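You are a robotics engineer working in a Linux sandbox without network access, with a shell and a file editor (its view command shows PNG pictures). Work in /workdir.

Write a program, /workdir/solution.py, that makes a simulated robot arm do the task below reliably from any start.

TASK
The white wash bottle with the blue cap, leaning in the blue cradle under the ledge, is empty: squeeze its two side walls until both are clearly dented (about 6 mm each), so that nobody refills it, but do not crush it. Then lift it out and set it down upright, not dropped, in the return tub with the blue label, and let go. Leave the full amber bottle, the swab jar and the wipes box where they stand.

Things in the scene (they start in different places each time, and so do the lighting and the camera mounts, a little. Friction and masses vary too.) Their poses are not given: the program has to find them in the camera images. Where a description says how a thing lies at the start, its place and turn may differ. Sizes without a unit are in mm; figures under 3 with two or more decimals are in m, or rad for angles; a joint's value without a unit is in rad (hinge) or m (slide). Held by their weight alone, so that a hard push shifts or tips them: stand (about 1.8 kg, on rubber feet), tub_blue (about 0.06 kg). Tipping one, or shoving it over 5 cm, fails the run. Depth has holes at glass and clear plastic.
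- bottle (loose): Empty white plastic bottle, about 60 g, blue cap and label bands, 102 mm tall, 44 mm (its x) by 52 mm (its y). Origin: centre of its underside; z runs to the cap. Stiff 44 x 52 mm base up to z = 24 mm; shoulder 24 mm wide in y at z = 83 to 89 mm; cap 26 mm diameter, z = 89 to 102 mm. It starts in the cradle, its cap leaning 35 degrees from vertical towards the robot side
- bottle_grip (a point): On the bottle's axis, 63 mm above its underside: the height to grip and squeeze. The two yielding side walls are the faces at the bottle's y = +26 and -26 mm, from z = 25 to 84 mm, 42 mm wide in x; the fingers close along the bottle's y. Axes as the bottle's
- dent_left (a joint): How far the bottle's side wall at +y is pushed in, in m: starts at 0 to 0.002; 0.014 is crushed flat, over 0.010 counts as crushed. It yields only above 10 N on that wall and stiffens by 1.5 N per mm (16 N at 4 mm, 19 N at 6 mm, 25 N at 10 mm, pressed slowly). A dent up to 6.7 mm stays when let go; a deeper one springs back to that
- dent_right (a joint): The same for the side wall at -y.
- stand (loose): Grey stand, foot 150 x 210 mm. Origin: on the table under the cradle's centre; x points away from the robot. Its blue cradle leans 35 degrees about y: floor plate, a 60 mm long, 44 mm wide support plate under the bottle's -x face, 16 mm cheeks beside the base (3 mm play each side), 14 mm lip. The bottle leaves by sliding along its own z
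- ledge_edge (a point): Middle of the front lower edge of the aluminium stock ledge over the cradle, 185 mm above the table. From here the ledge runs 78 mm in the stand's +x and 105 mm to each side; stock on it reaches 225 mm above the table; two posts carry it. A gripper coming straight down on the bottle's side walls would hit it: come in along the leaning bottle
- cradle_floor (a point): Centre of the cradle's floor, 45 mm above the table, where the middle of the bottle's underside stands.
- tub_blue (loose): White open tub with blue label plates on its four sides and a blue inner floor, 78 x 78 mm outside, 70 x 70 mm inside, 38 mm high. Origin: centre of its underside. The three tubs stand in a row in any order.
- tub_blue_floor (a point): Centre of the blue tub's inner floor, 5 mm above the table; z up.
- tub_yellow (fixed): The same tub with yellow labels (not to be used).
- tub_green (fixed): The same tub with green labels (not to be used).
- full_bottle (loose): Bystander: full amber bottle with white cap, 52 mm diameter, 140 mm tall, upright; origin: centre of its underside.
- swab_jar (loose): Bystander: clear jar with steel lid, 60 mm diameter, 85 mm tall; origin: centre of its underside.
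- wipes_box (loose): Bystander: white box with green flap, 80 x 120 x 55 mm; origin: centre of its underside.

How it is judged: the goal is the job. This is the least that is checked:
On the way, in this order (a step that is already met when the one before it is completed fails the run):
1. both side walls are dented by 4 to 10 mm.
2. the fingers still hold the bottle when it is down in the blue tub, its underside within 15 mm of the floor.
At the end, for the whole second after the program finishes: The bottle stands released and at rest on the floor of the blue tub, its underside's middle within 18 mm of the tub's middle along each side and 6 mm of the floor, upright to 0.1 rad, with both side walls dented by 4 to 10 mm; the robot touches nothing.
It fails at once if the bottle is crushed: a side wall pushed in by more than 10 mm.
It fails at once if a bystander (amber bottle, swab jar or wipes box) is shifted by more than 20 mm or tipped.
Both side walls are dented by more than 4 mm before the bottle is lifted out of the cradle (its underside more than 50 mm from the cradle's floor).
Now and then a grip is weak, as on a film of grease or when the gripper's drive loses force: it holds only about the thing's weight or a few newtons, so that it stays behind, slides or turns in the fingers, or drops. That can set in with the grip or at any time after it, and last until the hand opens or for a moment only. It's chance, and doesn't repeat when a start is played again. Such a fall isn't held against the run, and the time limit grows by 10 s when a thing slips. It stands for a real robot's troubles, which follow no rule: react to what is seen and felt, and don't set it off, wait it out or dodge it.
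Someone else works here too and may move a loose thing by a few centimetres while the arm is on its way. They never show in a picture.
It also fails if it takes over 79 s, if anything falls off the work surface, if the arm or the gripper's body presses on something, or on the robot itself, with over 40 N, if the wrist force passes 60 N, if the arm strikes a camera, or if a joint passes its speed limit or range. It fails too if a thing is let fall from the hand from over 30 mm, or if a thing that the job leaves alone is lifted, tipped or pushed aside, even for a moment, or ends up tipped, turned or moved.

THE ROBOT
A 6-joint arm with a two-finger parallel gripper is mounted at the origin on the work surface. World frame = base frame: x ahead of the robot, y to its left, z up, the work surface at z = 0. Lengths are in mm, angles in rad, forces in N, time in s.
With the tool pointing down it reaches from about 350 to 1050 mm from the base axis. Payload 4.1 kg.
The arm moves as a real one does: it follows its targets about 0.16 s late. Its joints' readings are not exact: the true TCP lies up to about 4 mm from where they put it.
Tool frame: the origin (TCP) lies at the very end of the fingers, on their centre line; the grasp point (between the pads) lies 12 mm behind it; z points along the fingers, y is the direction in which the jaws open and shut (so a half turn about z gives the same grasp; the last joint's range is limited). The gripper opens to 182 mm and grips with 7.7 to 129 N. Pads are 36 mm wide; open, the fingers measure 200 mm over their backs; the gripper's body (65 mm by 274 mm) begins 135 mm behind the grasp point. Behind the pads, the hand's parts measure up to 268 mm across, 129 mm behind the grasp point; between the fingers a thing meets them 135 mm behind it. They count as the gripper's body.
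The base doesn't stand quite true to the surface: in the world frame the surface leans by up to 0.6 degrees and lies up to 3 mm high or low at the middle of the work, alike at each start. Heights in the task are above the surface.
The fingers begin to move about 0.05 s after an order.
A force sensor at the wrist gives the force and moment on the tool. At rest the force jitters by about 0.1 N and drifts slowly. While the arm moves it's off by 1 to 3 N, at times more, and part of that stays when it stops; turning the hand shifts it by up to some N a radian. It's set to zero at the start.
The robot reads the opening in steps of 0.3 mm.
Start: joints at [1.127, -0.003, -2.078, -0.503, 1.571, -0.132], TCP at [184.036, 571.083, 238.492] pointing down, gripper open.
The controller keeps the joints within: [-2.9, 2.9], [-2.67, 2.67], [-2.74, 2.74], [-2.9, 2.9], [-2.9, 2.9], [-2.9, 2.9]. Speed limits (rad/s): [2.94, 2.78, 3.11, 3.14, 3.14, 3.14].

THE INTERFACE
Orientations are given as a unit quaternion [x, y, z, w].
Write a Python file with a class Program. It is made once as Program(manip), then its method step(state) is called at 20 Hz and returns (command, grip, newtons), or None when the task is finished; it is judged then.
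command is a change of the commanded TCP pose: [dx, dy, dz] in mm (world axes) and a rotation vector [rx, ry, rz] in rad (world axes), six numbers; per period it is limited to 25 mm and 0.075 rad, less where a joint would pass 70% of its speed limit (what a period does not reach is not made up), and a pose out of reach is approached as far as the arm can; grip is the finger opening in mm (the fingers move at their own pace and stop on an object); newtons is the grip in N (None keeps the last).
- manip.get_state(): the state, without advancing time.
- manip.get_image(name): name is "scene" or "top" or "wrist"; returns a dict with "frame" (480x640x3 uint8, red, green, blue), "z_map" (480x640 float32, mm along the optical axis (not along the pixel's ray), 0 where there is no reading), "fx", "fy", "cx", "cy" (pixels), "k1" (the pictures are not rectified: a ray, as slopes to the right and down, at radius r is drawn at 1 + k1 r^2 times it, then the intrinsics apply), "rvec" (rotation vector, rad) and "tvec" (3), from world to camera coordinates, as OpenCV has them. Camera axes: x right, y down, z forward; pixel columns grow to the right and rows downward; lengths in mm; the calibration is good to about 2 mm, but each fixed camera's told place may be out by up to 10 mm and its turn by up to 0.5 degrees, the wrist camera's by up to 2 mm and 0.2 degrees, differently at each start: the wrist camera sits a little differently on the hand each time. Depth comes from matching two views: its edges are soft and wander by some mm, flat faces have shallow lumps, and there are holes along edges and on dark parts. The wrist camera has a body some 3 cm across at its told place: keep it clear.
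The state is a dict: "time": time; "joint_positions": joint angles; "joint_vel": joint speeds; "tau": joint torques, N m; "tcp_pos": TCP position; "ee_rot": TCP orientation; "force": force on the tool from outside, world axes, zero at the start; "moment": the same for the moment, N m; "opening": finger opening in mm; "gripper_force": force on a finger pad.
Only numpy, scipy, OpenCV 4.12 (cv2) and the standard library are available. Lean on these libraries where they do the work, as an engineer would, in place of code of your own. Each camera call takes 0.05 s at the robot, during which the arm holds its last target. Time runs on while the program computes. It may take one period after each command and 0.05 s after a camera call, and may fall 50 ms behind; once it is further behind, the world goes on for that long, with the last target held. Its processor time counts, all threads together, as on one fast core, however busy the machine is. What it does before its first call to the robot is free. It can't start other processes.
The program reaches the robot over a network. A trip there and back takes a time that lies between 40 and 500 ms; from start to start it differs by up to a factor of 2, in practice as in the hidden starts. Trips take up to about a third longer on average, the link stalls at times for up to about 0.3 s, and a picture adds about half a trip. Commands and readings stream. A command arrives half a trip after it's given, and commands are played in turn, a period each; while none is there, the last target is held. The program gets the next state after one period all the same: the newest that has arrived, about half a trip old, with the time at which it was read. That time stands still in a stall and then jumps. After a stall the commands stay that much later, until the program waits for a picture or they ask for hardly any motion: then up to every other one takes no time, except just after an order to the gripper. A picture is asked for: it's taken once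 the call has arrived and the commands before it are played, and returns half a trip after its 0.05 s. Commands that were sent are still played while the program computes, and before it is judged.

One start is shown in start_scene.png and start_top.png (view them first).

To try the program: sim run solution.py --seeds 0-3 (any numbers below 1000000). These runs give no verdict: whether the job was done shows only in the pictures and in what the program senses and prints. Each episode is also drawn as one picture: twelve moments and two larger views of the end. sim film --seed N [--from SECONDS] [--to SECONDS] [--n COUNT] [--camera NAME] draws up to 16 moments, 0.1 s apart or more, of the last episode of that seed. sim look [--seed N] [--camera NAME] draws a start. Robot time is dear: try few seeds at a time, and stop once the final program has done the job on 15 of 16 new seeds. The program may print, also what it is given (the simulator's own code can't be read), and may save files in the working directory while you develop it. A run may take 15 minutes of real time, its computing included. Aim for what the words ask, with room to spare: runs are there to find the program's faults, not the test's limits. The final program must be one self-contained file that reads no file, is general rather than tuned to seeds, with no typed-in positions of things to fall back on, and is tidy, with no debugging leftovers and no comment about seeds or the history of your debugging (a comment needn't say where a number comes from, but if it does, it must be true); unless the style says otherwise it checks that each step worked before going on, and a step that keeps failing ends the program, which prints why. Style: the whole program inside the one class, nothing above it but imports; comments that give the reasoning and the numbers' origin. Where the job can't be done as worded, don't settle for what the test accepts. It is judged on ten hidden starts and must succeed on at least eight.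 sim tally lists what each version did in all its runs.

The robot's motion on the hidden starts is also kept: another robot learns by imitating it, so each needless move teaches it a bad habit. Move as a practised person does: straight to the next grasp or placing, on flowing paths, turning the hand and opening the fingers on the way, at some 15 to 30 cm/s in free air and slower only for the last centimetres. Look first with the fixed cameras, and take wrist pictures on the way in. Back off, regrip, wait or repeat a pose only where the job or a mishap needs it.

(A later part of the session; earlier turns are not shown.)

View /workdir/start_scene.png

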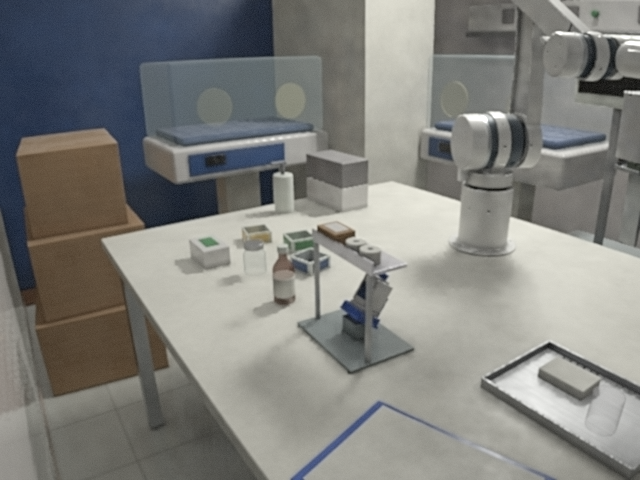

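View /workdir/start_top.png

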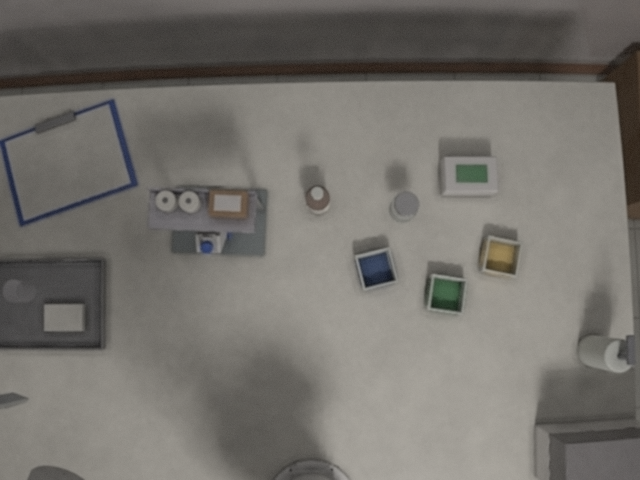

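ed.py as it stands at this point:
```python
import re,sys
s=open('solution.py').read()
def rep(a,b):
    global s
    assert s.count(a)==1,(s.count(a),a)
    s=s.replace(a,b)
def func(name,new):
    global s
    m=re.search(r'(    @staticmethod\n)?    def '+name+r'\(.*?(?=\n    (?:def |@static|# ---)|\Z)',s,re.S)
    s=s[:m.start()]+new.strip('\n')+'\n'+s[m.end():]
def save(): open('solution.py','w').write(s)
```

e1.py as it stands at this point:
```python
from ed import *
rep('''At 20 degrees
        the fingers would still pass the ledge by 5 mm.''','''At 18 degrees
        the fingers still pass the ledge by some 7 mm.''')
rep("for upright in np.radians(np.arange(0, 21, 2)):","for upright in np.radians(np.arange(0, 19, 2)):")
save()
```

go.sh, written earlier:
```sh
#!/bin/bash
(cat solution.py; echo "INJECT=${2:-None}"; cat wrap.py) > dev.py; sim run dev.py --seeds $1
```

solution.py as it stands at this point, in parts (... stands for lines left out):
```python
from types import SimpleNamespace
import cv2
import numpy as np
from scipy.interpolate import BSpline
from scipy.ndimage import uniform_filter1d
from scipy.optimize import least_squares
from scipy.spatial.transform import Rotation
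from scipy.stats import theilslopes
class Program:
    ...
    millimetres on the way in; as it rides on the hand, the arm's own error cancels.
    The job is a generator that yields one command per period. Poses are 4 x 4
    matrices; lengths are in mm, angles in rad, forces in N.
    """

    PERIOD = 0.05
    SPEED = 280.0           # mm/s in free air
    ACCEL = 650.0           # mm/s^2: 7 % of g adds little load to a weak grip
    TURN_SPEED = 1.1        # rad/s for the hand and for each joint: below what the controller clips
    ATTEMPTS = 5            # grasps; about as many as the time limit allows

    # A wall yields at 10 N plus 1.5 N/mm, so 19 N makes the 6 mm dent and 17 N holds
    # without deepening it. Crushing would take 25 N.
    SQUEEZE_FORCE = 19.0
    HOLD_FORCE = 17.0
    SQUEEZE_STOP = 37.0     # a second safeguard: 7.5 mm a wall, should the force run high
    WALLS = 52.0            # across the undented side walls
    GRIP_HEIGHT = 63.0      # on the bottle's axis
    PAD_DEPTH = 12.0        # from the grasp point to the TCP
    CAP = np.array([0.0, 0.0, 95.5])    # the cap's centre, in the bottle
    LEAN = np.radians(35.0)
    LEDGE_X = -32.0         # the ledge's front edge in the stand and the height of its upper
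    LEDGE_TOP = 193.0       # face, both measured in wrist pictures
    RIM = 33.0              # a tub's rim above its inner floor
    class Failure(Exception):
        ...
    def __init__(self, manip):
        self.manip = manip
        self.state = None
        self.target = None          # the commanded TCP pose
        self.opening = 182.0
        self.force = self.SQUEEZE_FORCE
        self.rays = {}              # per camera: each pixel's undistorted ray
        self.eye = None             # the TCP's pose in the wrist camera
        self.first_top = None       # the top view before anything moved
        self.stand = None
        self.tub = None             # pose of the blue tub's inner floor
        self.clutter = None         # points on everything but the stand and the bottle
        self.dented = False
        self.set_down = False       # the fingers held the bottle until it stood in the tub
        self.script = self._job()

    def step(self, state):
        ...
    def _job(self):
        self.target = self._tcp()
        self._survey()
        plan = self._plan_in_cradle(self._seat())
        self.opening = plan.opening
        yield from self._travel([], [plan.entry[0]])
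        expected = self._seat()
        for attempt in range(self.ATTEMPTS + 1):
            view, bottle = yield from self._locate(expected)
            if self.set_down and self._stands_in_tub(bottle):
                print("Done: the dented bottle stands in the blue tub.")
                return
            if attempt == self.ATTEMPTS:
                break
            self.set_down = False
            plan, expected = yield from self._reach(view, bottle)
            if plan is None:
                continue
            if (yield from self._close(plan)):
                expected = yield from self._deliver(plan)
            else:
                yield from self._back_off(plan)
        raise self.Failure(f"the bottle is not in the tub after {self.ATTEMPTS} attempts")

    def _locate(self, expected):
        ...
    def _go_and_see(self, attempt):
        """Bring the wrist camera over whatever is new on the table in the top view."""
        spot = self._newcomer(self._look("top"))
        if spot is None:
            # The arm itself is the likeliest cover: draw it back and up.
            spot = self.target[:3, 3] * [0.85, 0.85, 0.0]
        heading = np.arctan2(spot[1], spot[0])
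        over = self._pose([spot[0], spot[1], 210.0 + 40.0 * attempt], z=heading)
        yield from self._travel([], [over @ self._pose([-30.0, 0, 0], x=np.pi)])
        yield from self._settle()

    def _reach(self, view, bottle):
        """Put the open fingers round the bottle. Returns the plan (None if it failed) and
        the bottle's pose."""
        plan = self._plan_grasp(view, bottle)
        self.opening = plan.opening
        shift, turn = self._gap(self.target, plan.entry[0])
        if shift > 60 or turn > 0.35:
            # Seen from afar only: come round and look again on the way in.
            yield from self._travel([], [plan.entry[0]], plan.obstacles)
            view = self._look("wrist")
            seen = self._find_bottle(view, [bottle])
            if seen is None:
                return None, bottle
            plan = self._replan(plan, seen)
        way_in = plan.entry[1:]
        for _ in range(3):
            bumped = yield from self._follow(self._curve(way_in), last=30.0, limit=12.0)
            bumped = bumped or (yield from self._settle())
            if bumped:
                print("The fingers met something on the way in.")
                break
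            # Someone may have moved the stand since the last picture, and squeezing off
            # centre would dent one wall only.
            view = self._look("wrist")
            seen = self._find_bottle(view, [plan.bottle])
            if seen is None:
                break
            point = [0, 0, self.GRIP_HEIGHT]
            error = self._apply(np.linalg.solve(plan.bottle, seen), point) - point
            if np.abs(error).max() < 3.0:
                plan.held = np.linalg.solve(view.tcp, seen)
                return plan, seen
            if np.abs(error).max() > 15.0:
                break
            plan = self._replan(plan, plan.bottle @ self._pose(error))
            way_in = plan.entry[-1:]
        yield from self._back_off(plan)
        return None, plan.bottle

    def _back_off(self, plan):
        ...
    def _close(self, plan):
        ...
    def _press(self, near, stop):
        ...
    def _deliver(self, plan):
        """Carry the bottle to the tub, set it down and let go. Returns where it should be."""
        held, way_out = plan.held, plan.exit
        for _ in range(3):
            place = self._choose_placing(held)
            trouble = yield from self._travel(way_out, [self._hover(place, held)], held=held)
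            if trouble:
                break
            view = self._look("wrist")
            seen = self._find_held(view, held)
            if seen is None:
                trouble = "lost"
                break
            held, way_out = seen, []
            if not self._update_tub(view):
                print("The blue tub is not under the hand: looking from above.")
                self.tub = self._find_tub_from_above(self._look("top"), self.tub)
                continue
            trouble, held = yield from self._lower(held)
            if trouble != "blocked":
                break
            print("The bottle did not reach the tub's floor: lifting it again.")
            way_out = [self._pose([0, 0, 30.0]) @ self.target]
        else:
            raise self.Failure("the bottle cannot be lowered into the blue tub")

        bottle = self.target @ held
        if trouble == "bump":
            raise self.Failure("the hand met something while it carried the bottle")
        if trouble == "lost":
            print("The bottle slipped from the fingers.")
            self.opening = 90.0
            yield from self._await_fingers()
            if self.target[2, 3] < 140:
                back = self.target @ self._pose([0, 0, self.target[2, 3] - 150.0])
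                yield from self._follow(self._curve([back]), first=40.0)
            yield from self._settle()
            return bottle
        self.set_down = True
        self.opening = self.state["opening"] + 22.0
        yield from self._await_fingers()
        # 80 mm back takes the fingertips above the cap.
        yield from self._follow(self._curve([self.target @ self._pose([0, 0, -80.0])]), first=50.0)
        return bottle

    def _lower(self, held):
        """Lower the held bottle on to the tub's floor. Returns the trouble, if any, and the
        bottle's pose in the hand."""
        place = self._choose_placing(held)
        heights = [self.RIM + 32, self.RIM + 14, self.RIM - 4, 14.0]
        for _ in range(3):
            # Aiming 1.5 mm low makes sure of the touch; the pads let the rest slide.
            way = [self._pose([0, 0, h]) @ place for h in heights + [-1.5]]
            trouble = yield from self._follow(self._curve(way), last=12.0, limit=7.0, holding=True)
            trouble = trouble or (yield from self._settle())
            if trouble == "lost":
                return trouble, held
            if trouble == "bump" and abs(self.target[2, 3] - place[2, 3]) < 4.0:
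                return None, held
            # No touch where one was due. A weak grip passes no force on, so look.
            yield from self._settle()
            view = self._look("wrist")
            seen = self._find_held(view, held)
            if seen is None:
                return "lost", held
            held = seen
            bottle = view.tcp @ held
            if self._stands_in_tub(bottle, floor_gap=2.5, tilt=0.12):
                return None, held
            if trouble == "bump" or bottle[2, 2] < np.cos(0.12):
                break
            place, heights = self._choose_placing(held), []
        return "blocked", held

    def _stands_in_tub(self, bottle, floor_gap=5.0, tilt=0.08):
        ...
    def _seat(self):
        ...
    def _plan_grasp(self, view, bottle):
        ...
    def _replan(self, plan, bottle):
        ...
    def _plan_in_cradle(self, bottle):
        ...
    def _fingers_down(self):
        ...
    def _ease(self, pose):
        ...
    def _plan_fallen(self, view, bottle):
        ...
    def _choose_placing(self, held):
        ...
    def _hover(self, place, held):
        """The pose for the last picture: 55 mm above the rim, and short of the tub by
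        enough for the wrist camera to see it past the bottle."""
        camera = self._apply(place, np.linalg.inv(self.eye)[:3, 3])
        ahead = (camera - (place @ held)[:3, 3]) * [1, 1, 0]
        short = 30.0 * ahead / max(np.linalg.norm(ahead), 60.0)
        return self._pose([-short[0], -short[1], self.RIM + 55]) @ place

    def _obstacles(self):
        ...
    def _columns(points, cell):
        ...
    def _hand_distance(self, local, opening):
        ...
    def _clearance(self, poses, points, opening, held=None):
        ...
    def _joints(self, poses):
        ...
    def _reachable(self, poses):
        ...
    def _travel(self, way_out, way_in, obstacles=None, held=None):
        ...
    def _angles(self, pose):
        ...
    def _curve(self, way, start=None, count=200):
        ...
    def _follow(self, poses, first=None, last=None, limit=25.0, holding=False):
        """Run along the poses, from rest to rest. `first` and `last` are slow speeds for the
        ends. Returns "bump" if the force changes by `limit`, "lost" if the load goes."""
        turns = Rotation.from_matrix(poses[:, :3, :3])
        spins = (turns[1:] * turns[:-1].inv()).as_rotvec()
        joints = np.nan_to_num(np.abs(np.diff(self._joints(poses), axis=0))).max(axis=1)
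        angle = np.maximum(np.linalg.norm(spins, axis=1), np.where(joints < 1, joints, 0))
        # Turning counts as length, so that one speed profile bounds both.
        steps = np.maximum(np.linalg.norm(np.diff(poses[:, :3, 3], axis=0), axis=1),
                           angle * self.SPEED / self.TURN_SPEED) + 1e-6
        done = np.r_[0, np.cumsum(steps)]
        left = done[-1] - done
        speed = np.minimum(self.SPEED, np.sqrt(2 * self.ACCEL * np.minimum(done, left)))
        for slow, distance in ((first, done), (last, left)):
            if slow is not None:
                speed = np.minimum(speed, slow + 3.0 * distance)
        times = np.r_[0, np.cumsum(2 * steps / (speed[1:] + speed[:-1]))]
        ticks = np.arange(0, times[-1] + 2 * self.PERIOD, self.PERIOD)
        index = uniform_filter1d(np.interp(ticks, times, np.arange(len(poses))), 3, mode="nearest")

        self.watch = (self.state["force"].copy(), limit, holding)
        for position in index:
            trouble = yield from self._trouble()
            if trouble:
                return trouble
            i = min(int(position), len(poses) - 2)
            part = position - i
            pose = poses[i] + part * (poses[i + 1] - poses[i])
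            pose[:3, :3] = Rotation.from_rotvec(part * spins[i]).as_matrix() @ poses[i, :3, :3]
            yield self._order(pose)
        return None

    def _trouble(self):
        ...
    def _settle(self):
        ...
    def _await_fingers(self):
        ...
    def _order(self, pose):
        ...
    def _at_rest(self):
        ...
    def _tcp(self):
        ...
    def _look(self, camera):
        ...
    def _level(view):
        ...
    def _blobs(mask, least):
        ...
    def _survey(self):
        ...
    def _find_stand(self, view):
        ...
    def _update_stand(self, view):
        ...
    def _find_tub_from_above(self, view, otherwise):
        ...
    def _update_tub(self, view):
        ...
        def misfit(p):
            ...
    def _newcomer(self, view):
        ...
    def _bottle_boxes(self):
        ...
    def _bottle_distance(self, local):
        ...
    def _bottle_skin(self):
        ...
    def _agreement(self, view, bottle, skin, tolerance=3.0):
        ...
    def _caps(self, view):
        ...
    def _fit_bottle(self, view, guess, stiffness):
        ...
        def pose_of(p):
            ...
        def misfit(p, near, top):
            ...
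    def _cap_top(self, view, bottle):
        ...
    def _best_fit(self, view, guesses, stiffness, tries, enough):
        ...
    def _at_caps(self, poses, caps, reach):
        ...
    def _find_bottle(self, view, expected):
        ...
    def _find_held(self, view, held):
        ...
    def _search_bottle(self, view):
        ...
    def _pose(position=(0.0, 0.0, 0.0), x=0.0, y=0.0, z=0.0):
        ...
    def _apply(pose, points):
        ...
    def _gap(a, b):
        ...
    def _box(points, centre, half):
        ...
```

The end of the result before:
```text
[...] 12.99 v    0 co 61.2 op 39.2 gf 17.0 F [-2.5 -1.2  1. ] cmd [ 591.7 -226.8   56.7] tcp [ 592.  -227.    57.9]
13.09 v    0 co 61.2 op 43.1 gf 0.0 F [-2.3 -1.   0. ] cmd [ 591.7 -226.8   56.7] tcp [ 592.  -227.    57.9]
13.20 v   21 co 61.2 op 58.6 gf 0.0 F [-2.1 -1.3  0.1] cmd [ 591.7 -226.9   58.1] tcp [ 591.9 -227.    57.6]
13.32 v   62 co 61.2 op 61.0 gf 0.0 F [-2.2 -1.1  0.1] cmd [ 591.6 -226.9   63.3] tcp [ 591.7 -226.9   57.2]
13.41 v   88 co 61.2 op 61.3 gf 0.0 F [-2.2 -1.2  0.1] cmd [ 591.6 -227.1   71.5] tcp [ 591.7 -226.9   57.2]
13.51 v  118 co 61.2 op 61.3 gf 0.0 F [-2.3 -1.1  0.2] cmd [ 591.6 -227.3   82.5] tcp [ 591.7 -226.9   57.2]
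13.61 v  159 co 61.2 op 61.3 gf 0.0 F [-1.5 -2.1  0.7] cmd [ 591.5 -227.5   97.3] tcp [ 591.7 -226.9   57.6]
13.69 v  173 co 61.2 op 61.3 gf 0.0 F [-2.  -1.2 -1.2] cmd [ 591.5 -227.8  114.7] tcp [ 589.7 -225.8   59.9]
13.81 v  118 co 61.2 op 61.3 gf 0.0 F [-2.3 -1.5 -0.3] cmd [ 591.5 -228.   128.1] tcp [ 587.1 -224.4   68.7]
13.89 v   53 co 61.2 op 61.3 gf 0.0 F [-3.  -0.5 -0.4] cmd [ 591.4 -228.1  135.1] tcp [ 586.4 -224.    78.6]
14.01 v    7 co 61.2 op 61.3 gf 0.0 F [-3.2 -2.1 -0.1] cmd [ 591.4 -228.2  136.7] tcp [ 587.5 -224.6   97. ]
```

```bash
cd /workdir; cat > e1.py <<'E'
from ed import *
a=s.index("        # Turning counts as length"); b=s.index("        times = np.r_[0, np.cumsum(2 * steps")
s=s[:a]+'''        shifts = np.diff(poses[:, :3, 3], axis=0)
        # A turn counts as some length too, so that turning on the spot also ramps up.
        steps = np.maximum(np.linalg.norm(shifts, axis=1), 60.0 * angle) + 1e-6
        done = np.r_[0, np.cumsum(steps)]
        bends = np.linalg.norm(np.diff(shifts / steps[:, None], axis=0), axis=1) / steps[1:]
        speed = np.r_[0, np.minimum(self.TURN_SPEED * steps[1:] / (angle[1:] + 1e-9),
                                    np.sqrt(self.ACCEL / (bends + 1e-9))), 0]
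        speed = np.minimum(speed, self.SPEED)
        for slow, distance in ((first, done), (last, done[-1] - done)):
            if slow is not None:
                speed = np.minimum(speed, slow + 3.0 * distance)
        # No faster anywhere than the acceleration allows from, or down to, any other place.
        speed = np.sqrt((speed ** 2 + 2 * self.ACCEL * np.abs(done[:, None] - done)).min(axis=1))
'''+s[b:]
rep("TURN_SPEED = 1.1 ","TURN_SPEED = 1.3 ")
rep("ACCEL = 650.0           # mm/s^2: 7 % of g","ACCEL = 700.0           # mm/s^2: 7 % of g")
rep('''        yield from self._travel([], [plan.entry[0]])''','''        yield from self._travel([], plan.entry[0])''')
rep("self._travel([], [over @ self._pose([-30.0, 0, 0], x=np.pi)])","self._travel([], over @ self._pose([-30.0, 0, 0], x=np.pi))")
rep("self._travel([], [plan.entry[0]], plan.obstacles)","self._travel([], plan.entry[0], plan.obstacles)")
rep("self._travel(way_out, [self._hover(place, held)], held=held)","self._travel(way_out, self._hover(place, held), held=held)")
func('_travel','''
    def _travel(self, way_out, goal, obstacles=None, held=None):
        """Leave by `way_out` and come down to `goal` in one sweep, bowed towards the base or
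        upwards only as far as obstacles demand."""
        obstacles = self._obstacles() if obstacles is None else obstacles
        start = way_out[-1] if way_out else self.target
        line = self._curve([goal], start, 11)
        descent = self._pose([0, 0, min(0.15 * self._gap(start, goal)[0], 35.0)]) @ line[9]
        inward = -line[5, :3, 3] * [1, 1, 0] / np.hypot(*line[5, :2, 3])
        best, best_cost = None, np.inf
        for back, up in [(0, 0), (50, 0), (0, 50), (50, 50), (110, 0), (0, 120), (110, 70),
                         (60, 180), (-40, 60)]:
            detour = 0.01 * (back ** 2 + up ** 2)
            if detour > best_cost:
                continue
            way = way_out + [self._pose(back * inward + [0, 0, up]) @ line[5], descent, goal]
            poses = self._curve(way, count=30)
            room = self._clearance(poses, obstacles, self.opening, held)
            # 30 mm of room covers the top camera's error.
            cost = (detour + (np.maximum(30 - room, 0) ** 2).sum()
                    + 1e3 * (~self._reachable(poses)).sum())
            if cost < best_cost:
                best, best_cost = way, cost
        return (yield from self._follow(self._curve(best), first=35.0 if way_out else None,
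                                        holding=held is not None))
''')
rep('''55 mm above the rim, and short of the tub by
        enough for the wrist camera to see it past the bottle."""''','''late, as the tub may yet be moved, but above the rims
        even if the bottle has slid, and short enough to see the tub past the bottle."""''')
rep("self.RIM + 55","self.RIM + 42")
rep("heights = [self.RIM + 32, self.RIM + 14, self.RIM - 4, 14.0]","heights = [self.RIM + 26, self.RIM + 12, self.RIM - 4, 14.0]")
rep("Aiming 1.5 mm low","Aiming 2 mm low")
rep("heights + [-1.5]","heights + [-2.0]")
rep("        self.dented = False\n","        self.watch = None           # the running move's (force at its start, limit, holding)\n        self.dented = False\n")
save()
E
python3 e1.py; ./go.sh 4-11 | grep -v drawn
```

```text
seed 4: ran (15.34 s, 0.37 s of it while the program computed)
  peaks (forces smoothed over 0.04 s; joint_speed as a share of its limit): {'wrist_N': 7.51, 'joint_speed': 0.42}
  printed:
    LOG r410165
    0.2 top [617.3 142.1  -0.7 -28.2] [ 540.2 -294.     5.    88.3]
    3.1 stand [617.9 142.4   3.  -28. ]
    3.1 fit 2 [617.6 142.9  48.7 -27.8 -35.6  -0.2] ('0.97', True) inhand [ -1.2   2.6 134.3  -0.2   0.5 179.8]
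    5.0 fit 2 [615.8 141.6  48.4 -28.4 -35.1  -0.8] ('0.97', True) inhand [ -2.2   2.4  51.2   0.3  -0.  179. ]
    7.1 press True 39.2 19.0 [ 1.   1.8 -4.7] [0. 0. 0.]
    10.6 fit 20 [ 510.9 -274.7   84.1   -1.7   -1.4    0. ] ('0.77', True) inhand [ -0.6   2.1  51.3   0.1   1.4 179.1]
    10.6 tub True [ 550.5 -296.7    4.8   89.8]
    12.3 trouble bump [-0.9  1.7  7.8]
    12.3 lower None [  0.1  -0.9  -0.  -90.   -0.2  -0. ]
    13.9 fit 3 [ 552.4 -296.5    4.    -0.1   -0.2   -0.8] ('0.83', True) inhand [  0.7   2.3 128.   -0.    1.3 178.4]
    Done: the dented bottle stands in the blue tub.
    13.9 end
seed 5: ran (16.53 s, 0.47 s of it while the program computed)
  peaks (forces smoothed over 0.04 s; joint_speed as a share of its limit): {'wrist_N': 5.43, 'joint_speed': 0.42}
  printed:
    LOG r410137
    0.4 top [578.4 128.7  -0.7   5.9] [ 467.5 -112.2    5.    81.7]
    3.3 stand [575.5 132.    5.1   8. ]
    3.3 fit 2 [573.1 129.3  49.6   5.5 -33.7   0.7] ('0.71', True) inhand [  26.5   -2.5  127.7    0.4   12.5 -179. ]
    5.3 fit 2 [568.2 130.5  46.6   7.6 -29.4   0.6] ('0.67', True) inhand [  -0.5   -2.8   52.5    0.3    4.3 -179.5]
    7.4 press True 39.2 19.0 [-0.3 -0.2 -4.5] [0. 0. 0.]
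    10.3 fit 18 [451.6 -98.2  85.8  -8.1  -8.9   0.2] ('0.77', False) inhand [   9.6   -1.2   51.1    0.4   13.  -179.5]
    10.3 tub True [ 473.8 -113.3    7.7   81.6]
    13.6 fit 22 [ 474.7 -113.5    6.6  -98.5    0.1    0.1] ('0.85', False) inhand [   9.7   -1.9   51.2    0.5   12.8 -179.4]
    13.6 lower None [ -0.1  -1.   -1.2 179.9   0.1   0.1]
    15.1 fit 4 [ 471.8 -113.5    5.8  -99.2    0.3   -1. ] ('0.88', True) inhand [ 12.6  -0.8 123.4   1.   12.8 179.7]
    Done: the dented bottle stands in the blue tub.
    15.1 end
seed 6: ran (2.15 s, 0.07 s of it while the program computed)
  peaks (forces smoothed over 0.04 s; joint_speed as a share of its limit): {'wrist_N': 0.03, 'joint_speed': 0.0}
  printed:
    LOG r410167
    Stopped: the top camera does not show the stand and the blue tub.
    0.8 end
seed 7: ran (15.31 s, 0.44 s of it while the program computed)
  peaks (forces smoothed over 0.04 s; joint_speed as a share of its limit): {'wrist_N': 5.05, 'joint_speed': 0.42}
  printed:
    LOG r410194
    0.3 top [681.8 162.9  -0.7 -12.2] [492.5  46.7   5.   83.7]
    3.4 stand [677.4 166.2   5.7 -12.7]
    3.4 fit 2 [676.6 163.4  51.6 -12.5 -35.6  -1. ] ('0.97', True) inhand [  0.1  -3.2 128.1   0.4   0.6 179.2]
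    5.1 fit 3 [676.3 163.2  51.  -11.6 -35.3  -1.6] ('0.95', True) inhand [ -2.4   1.9  52.2  -0.9   0.2 179. ]
    7.2 press True 39.2 19.0 [ 0.2  1.1 -4.8] [0. 0. 0.]
    9.8 fit 22 [470.   62.4  88.8  -6.4  -1.3  -0.1] ('0.76', True) inhand [ -0.9   1.2  51.7  -1.    1.  179.1]
    9.8 tub True [496.9  50.9  10.   83.5]
    12.1 fit 22 [497.7  51.8   9.   -6.4  -0.1   0.3] ('0.80', True) inhand [ -0.7   0.7  51.6  -1.1   1.1 179.4]
    12.1 lower None [  1.   -0.7  -1.  -89.9  -0.1   0.3]
    13.9 fit 4 [498.2  50.8   8.6  -5.7  -0.2  -1. ] ('0.84', True) inhand [  3.5   2.5 123.6  -1.6   1.2 178.1]
    Done: the dented bottle stands in the blue tub.
    13.9 end
seed 8: ran (16.02 s, 0.33 s of it while the program computed)
  peaks (forces smoothed over 0.04 s; joint_speed as a share of its limit): {'wrist_N': 5.89, 'joint_speed': 0.42}; upsets: ['tub_blue was moved 16 mm at 9.9 s']
  printed:
    LOG r414912
    0.3 top [565.3 265.1  -0.7  24.6] [446.  -69.2   5.   81.8]
    3.1 stand [562.9 269.6   5.2  23. ]
    3.1 fit 2 [563.3 267.2  50.6  24.  -35.4  -1.4] ('0.93', True) inhand [ 17.2  -3.5 130.    0.5   8.3 178.7]
    5.2 fit 2 [561.5 269.   50.1  24.  -35.5  -0.4] ('0.98', True) inhand [  -1.5   -1.1   51.8   -0.8    2.3 -179.8]
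    7.3 press True 39.2 19.0 [-0.4 -0.4 -5.9] [0. 0. 0.]
    10.5 fit 20 [421.5 -52.1  85.5  -7.7  -1.3   0. ] ('0.81', True) inhand [   0.4   -1.7   51.    -0.7    3.4 -179.8]
    10.5 tub True [460.8 -50.1   8.5  83.7]
    12.9 fit 18 [461.9 -50.4   7.6  -6.4  -0.3  -0.3] ('0.86', True) inhand [  0.7  -1.3  51.1  -0.6   3.5 180. ]
    12.9 lower None [ -0.2  -1.1  -0.9 -90.1  -0.3  -0.3]
    14.6 fit 3 [462.1 -50.5   7.6  -5.9  -0.1  -0.2] ('0.89', True) inhand [  3.8  -0.9 122.6  -1.2   3.5 180. ]
    Done: the dented bottle stands in the blue tub.
    14.6 end
seed 9: ran (16.51 s, 0.43 s of it while the program computed)
  peaks (forces smoothed over 0.04 s; joint_speed as a share of its limit): {'wrist_N': 4.39, 'joint_speed': 0.42}; upsets: ['tub_blue was moved 22 mm at 10.7 s']
  printed:
    LOG r424065
    0.2 top [723.8  95.2  -0.1  22.7] [ 382.  -433.2    5.    80.2]
    3.6 stand [710.2  88.9   5.2  21.1]
    3.6 fit 2 [709.2  88.9  50.4  20.4 -34.3   0.8] ('0.99', True) inhand [ -9.4   1.1 123.3   1.8  -0.5 179.7]
    5.4 fit 2 [709.7  87.4  50.2  19.9 -34.6  -0.2] ('0.97', True) inhand [ -3.7   1.4  51.9   1.   -0.5 179.1]
    7.5 press True 39.2 19.0 [-0.3 -0.6 -4.3] [0. 0. 0.]
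    11.3 fit 18 [ 361.5 -413.3   82.7   -9.2   -3.5    0. ] ('0.78', False) inhand [  0.5   1.1  51.4   0.7   2.9 178.9]
    11.3 tub True [ 361.5 -450.4    8.4   77.6]
    13.4 fit 18 [ 361.6 -451.7    7.3  -12.4   -0.6    0.2] ('0.84', True) inhand [  0.6   2.5  51.4   0.6   3.4 179.2]
    13.4 lower None [ -1.3  -0.4  -1.  -90.   -0.6   0.2]
    15.1 fit 3 [ 362.1 -450.4    7.1  -11.5   -0.    -0.3] ('0.90', True) inhand [  1.4   3.5 124.5  -0.2   2.8 178.6]
    Done: the dented bottle stands in the blue tub.
    15.1 end
seed 10: ran (15.46 s, 0.34 s of it while the program computed)
  peaks (forces smoothed over 0.04 s; joint_speed as a share of its limit): {'wrist_N': 5.29, 'joint_speed': 0.42}
  printed:
    LOG r424904
    0.2 top [612.  100.3   0.1 -15.5] [ 517.4 -140.6    5.    88.1]
    3.3 stand [611.1 104.    3.8 -15.8]
    3.3 fit 2 [611.2 104.   49.4 -18.5 -35.2   1.6] ('0.97', True) inhand [   2.6   -7.8  132.4    2.6    0.3 -179.6]
    5.1 fit 2 [610.5 104.4  48.6 -16.3 -34.9   0.7] ('0.97', True) inhand [  -3.4    0.3   52.1    0.4   -0.3 -179.6]
    7.3 press True 39.2 19.0 [ 1.3 -0.9 -5.1] [0. 0. 0.]
    10.3 fit 22 [ 521.6 -105.5   83.8  -90.5   -0.5   -0.5] ('0.77', True) inhand [  -2.5   -2.3   51.5    0.5    0.2 -179.8]
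    10.3 tub True [ 525.3 -143.5    7.6   84.7]
    12.5 fit 18 [ 525.  -145.2    6.4  -95.4   -0.4   -0.2] ('0.85', True) inhand [  -1.8   -2.1   51.7    0.5    0.5 -179.9]
    12.5 lower None [ -1.7   0.1  -1.2 179.9  -0.4  -0.2]
    14.1 fit 3 [ 525.8 -145.4    6.3  -95.9   -0.2    0.2] ('0.87', True) inhand [   0.7   -5.   124.6    1.2    0.4 -179.6]
    Done: the dented bottle stands in the blue tub.
    14.1 end
seed 11: ran (16.55 s, 0.45 s of it while the program computed)
  peaks (forces smoothed over 0.04 s; joint_speed as a share of its limit): {'wrist_N': 5.82, 'joint_speed': 0.42}
  printed:
    LOG r425175
    0.2 top [531.3 204.5  -1.4  10.6] [ 545.5 -433.4    5.    89.8]
    2.9 stand [538.  204.    5.    8.2]
    2.9 fit 2 [537.5 201.2  51.2   7.9 -35.9  -0.8] ('0.68', True) inhand [ 45.8   3.5 126.3   2.5  18.7 178.7]
    5.2 fit 2 [535.7 203.2  49.4   7.  -35.    0.3] ('0.57', False) inhand [  7.   -0.9  52.4   0.9  11.9 179.9]
    7.2 press True 39.2 19.0 [-1.1 -0.3 -5.4] [0. 0. 0.]
    11.4 fit 21 [ 519.5 -417.4   83.3    0.4   -1.5    0.3] ('0.79', False) inhand [  9.6   0.3  51.5   0.8  13.5 179.9]
    11.4 tub True [ 560.3 -433.4    8.    89.7]
    13.6 fit 22 [ 561.  -432.     7.1   -0.3   -0.2    0.1] ('0.82', False) inhand [  9.8  -0.7  51.3   0.8  13.6 180. ]
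    13.6 lower None [  1.4  -0.6  -0.9 -90.   -0.2   0.1]
    15.1 fit 4 [ 560.8 -433.1    6.5    0.9    0.6   -0.6] ('0.88', True) inhand [  9.5  -1.1 127.1  -0.3  12.7 179.3]
    Done: the dented bottle stands in the blue tub.
    15.1 end
8 run
```

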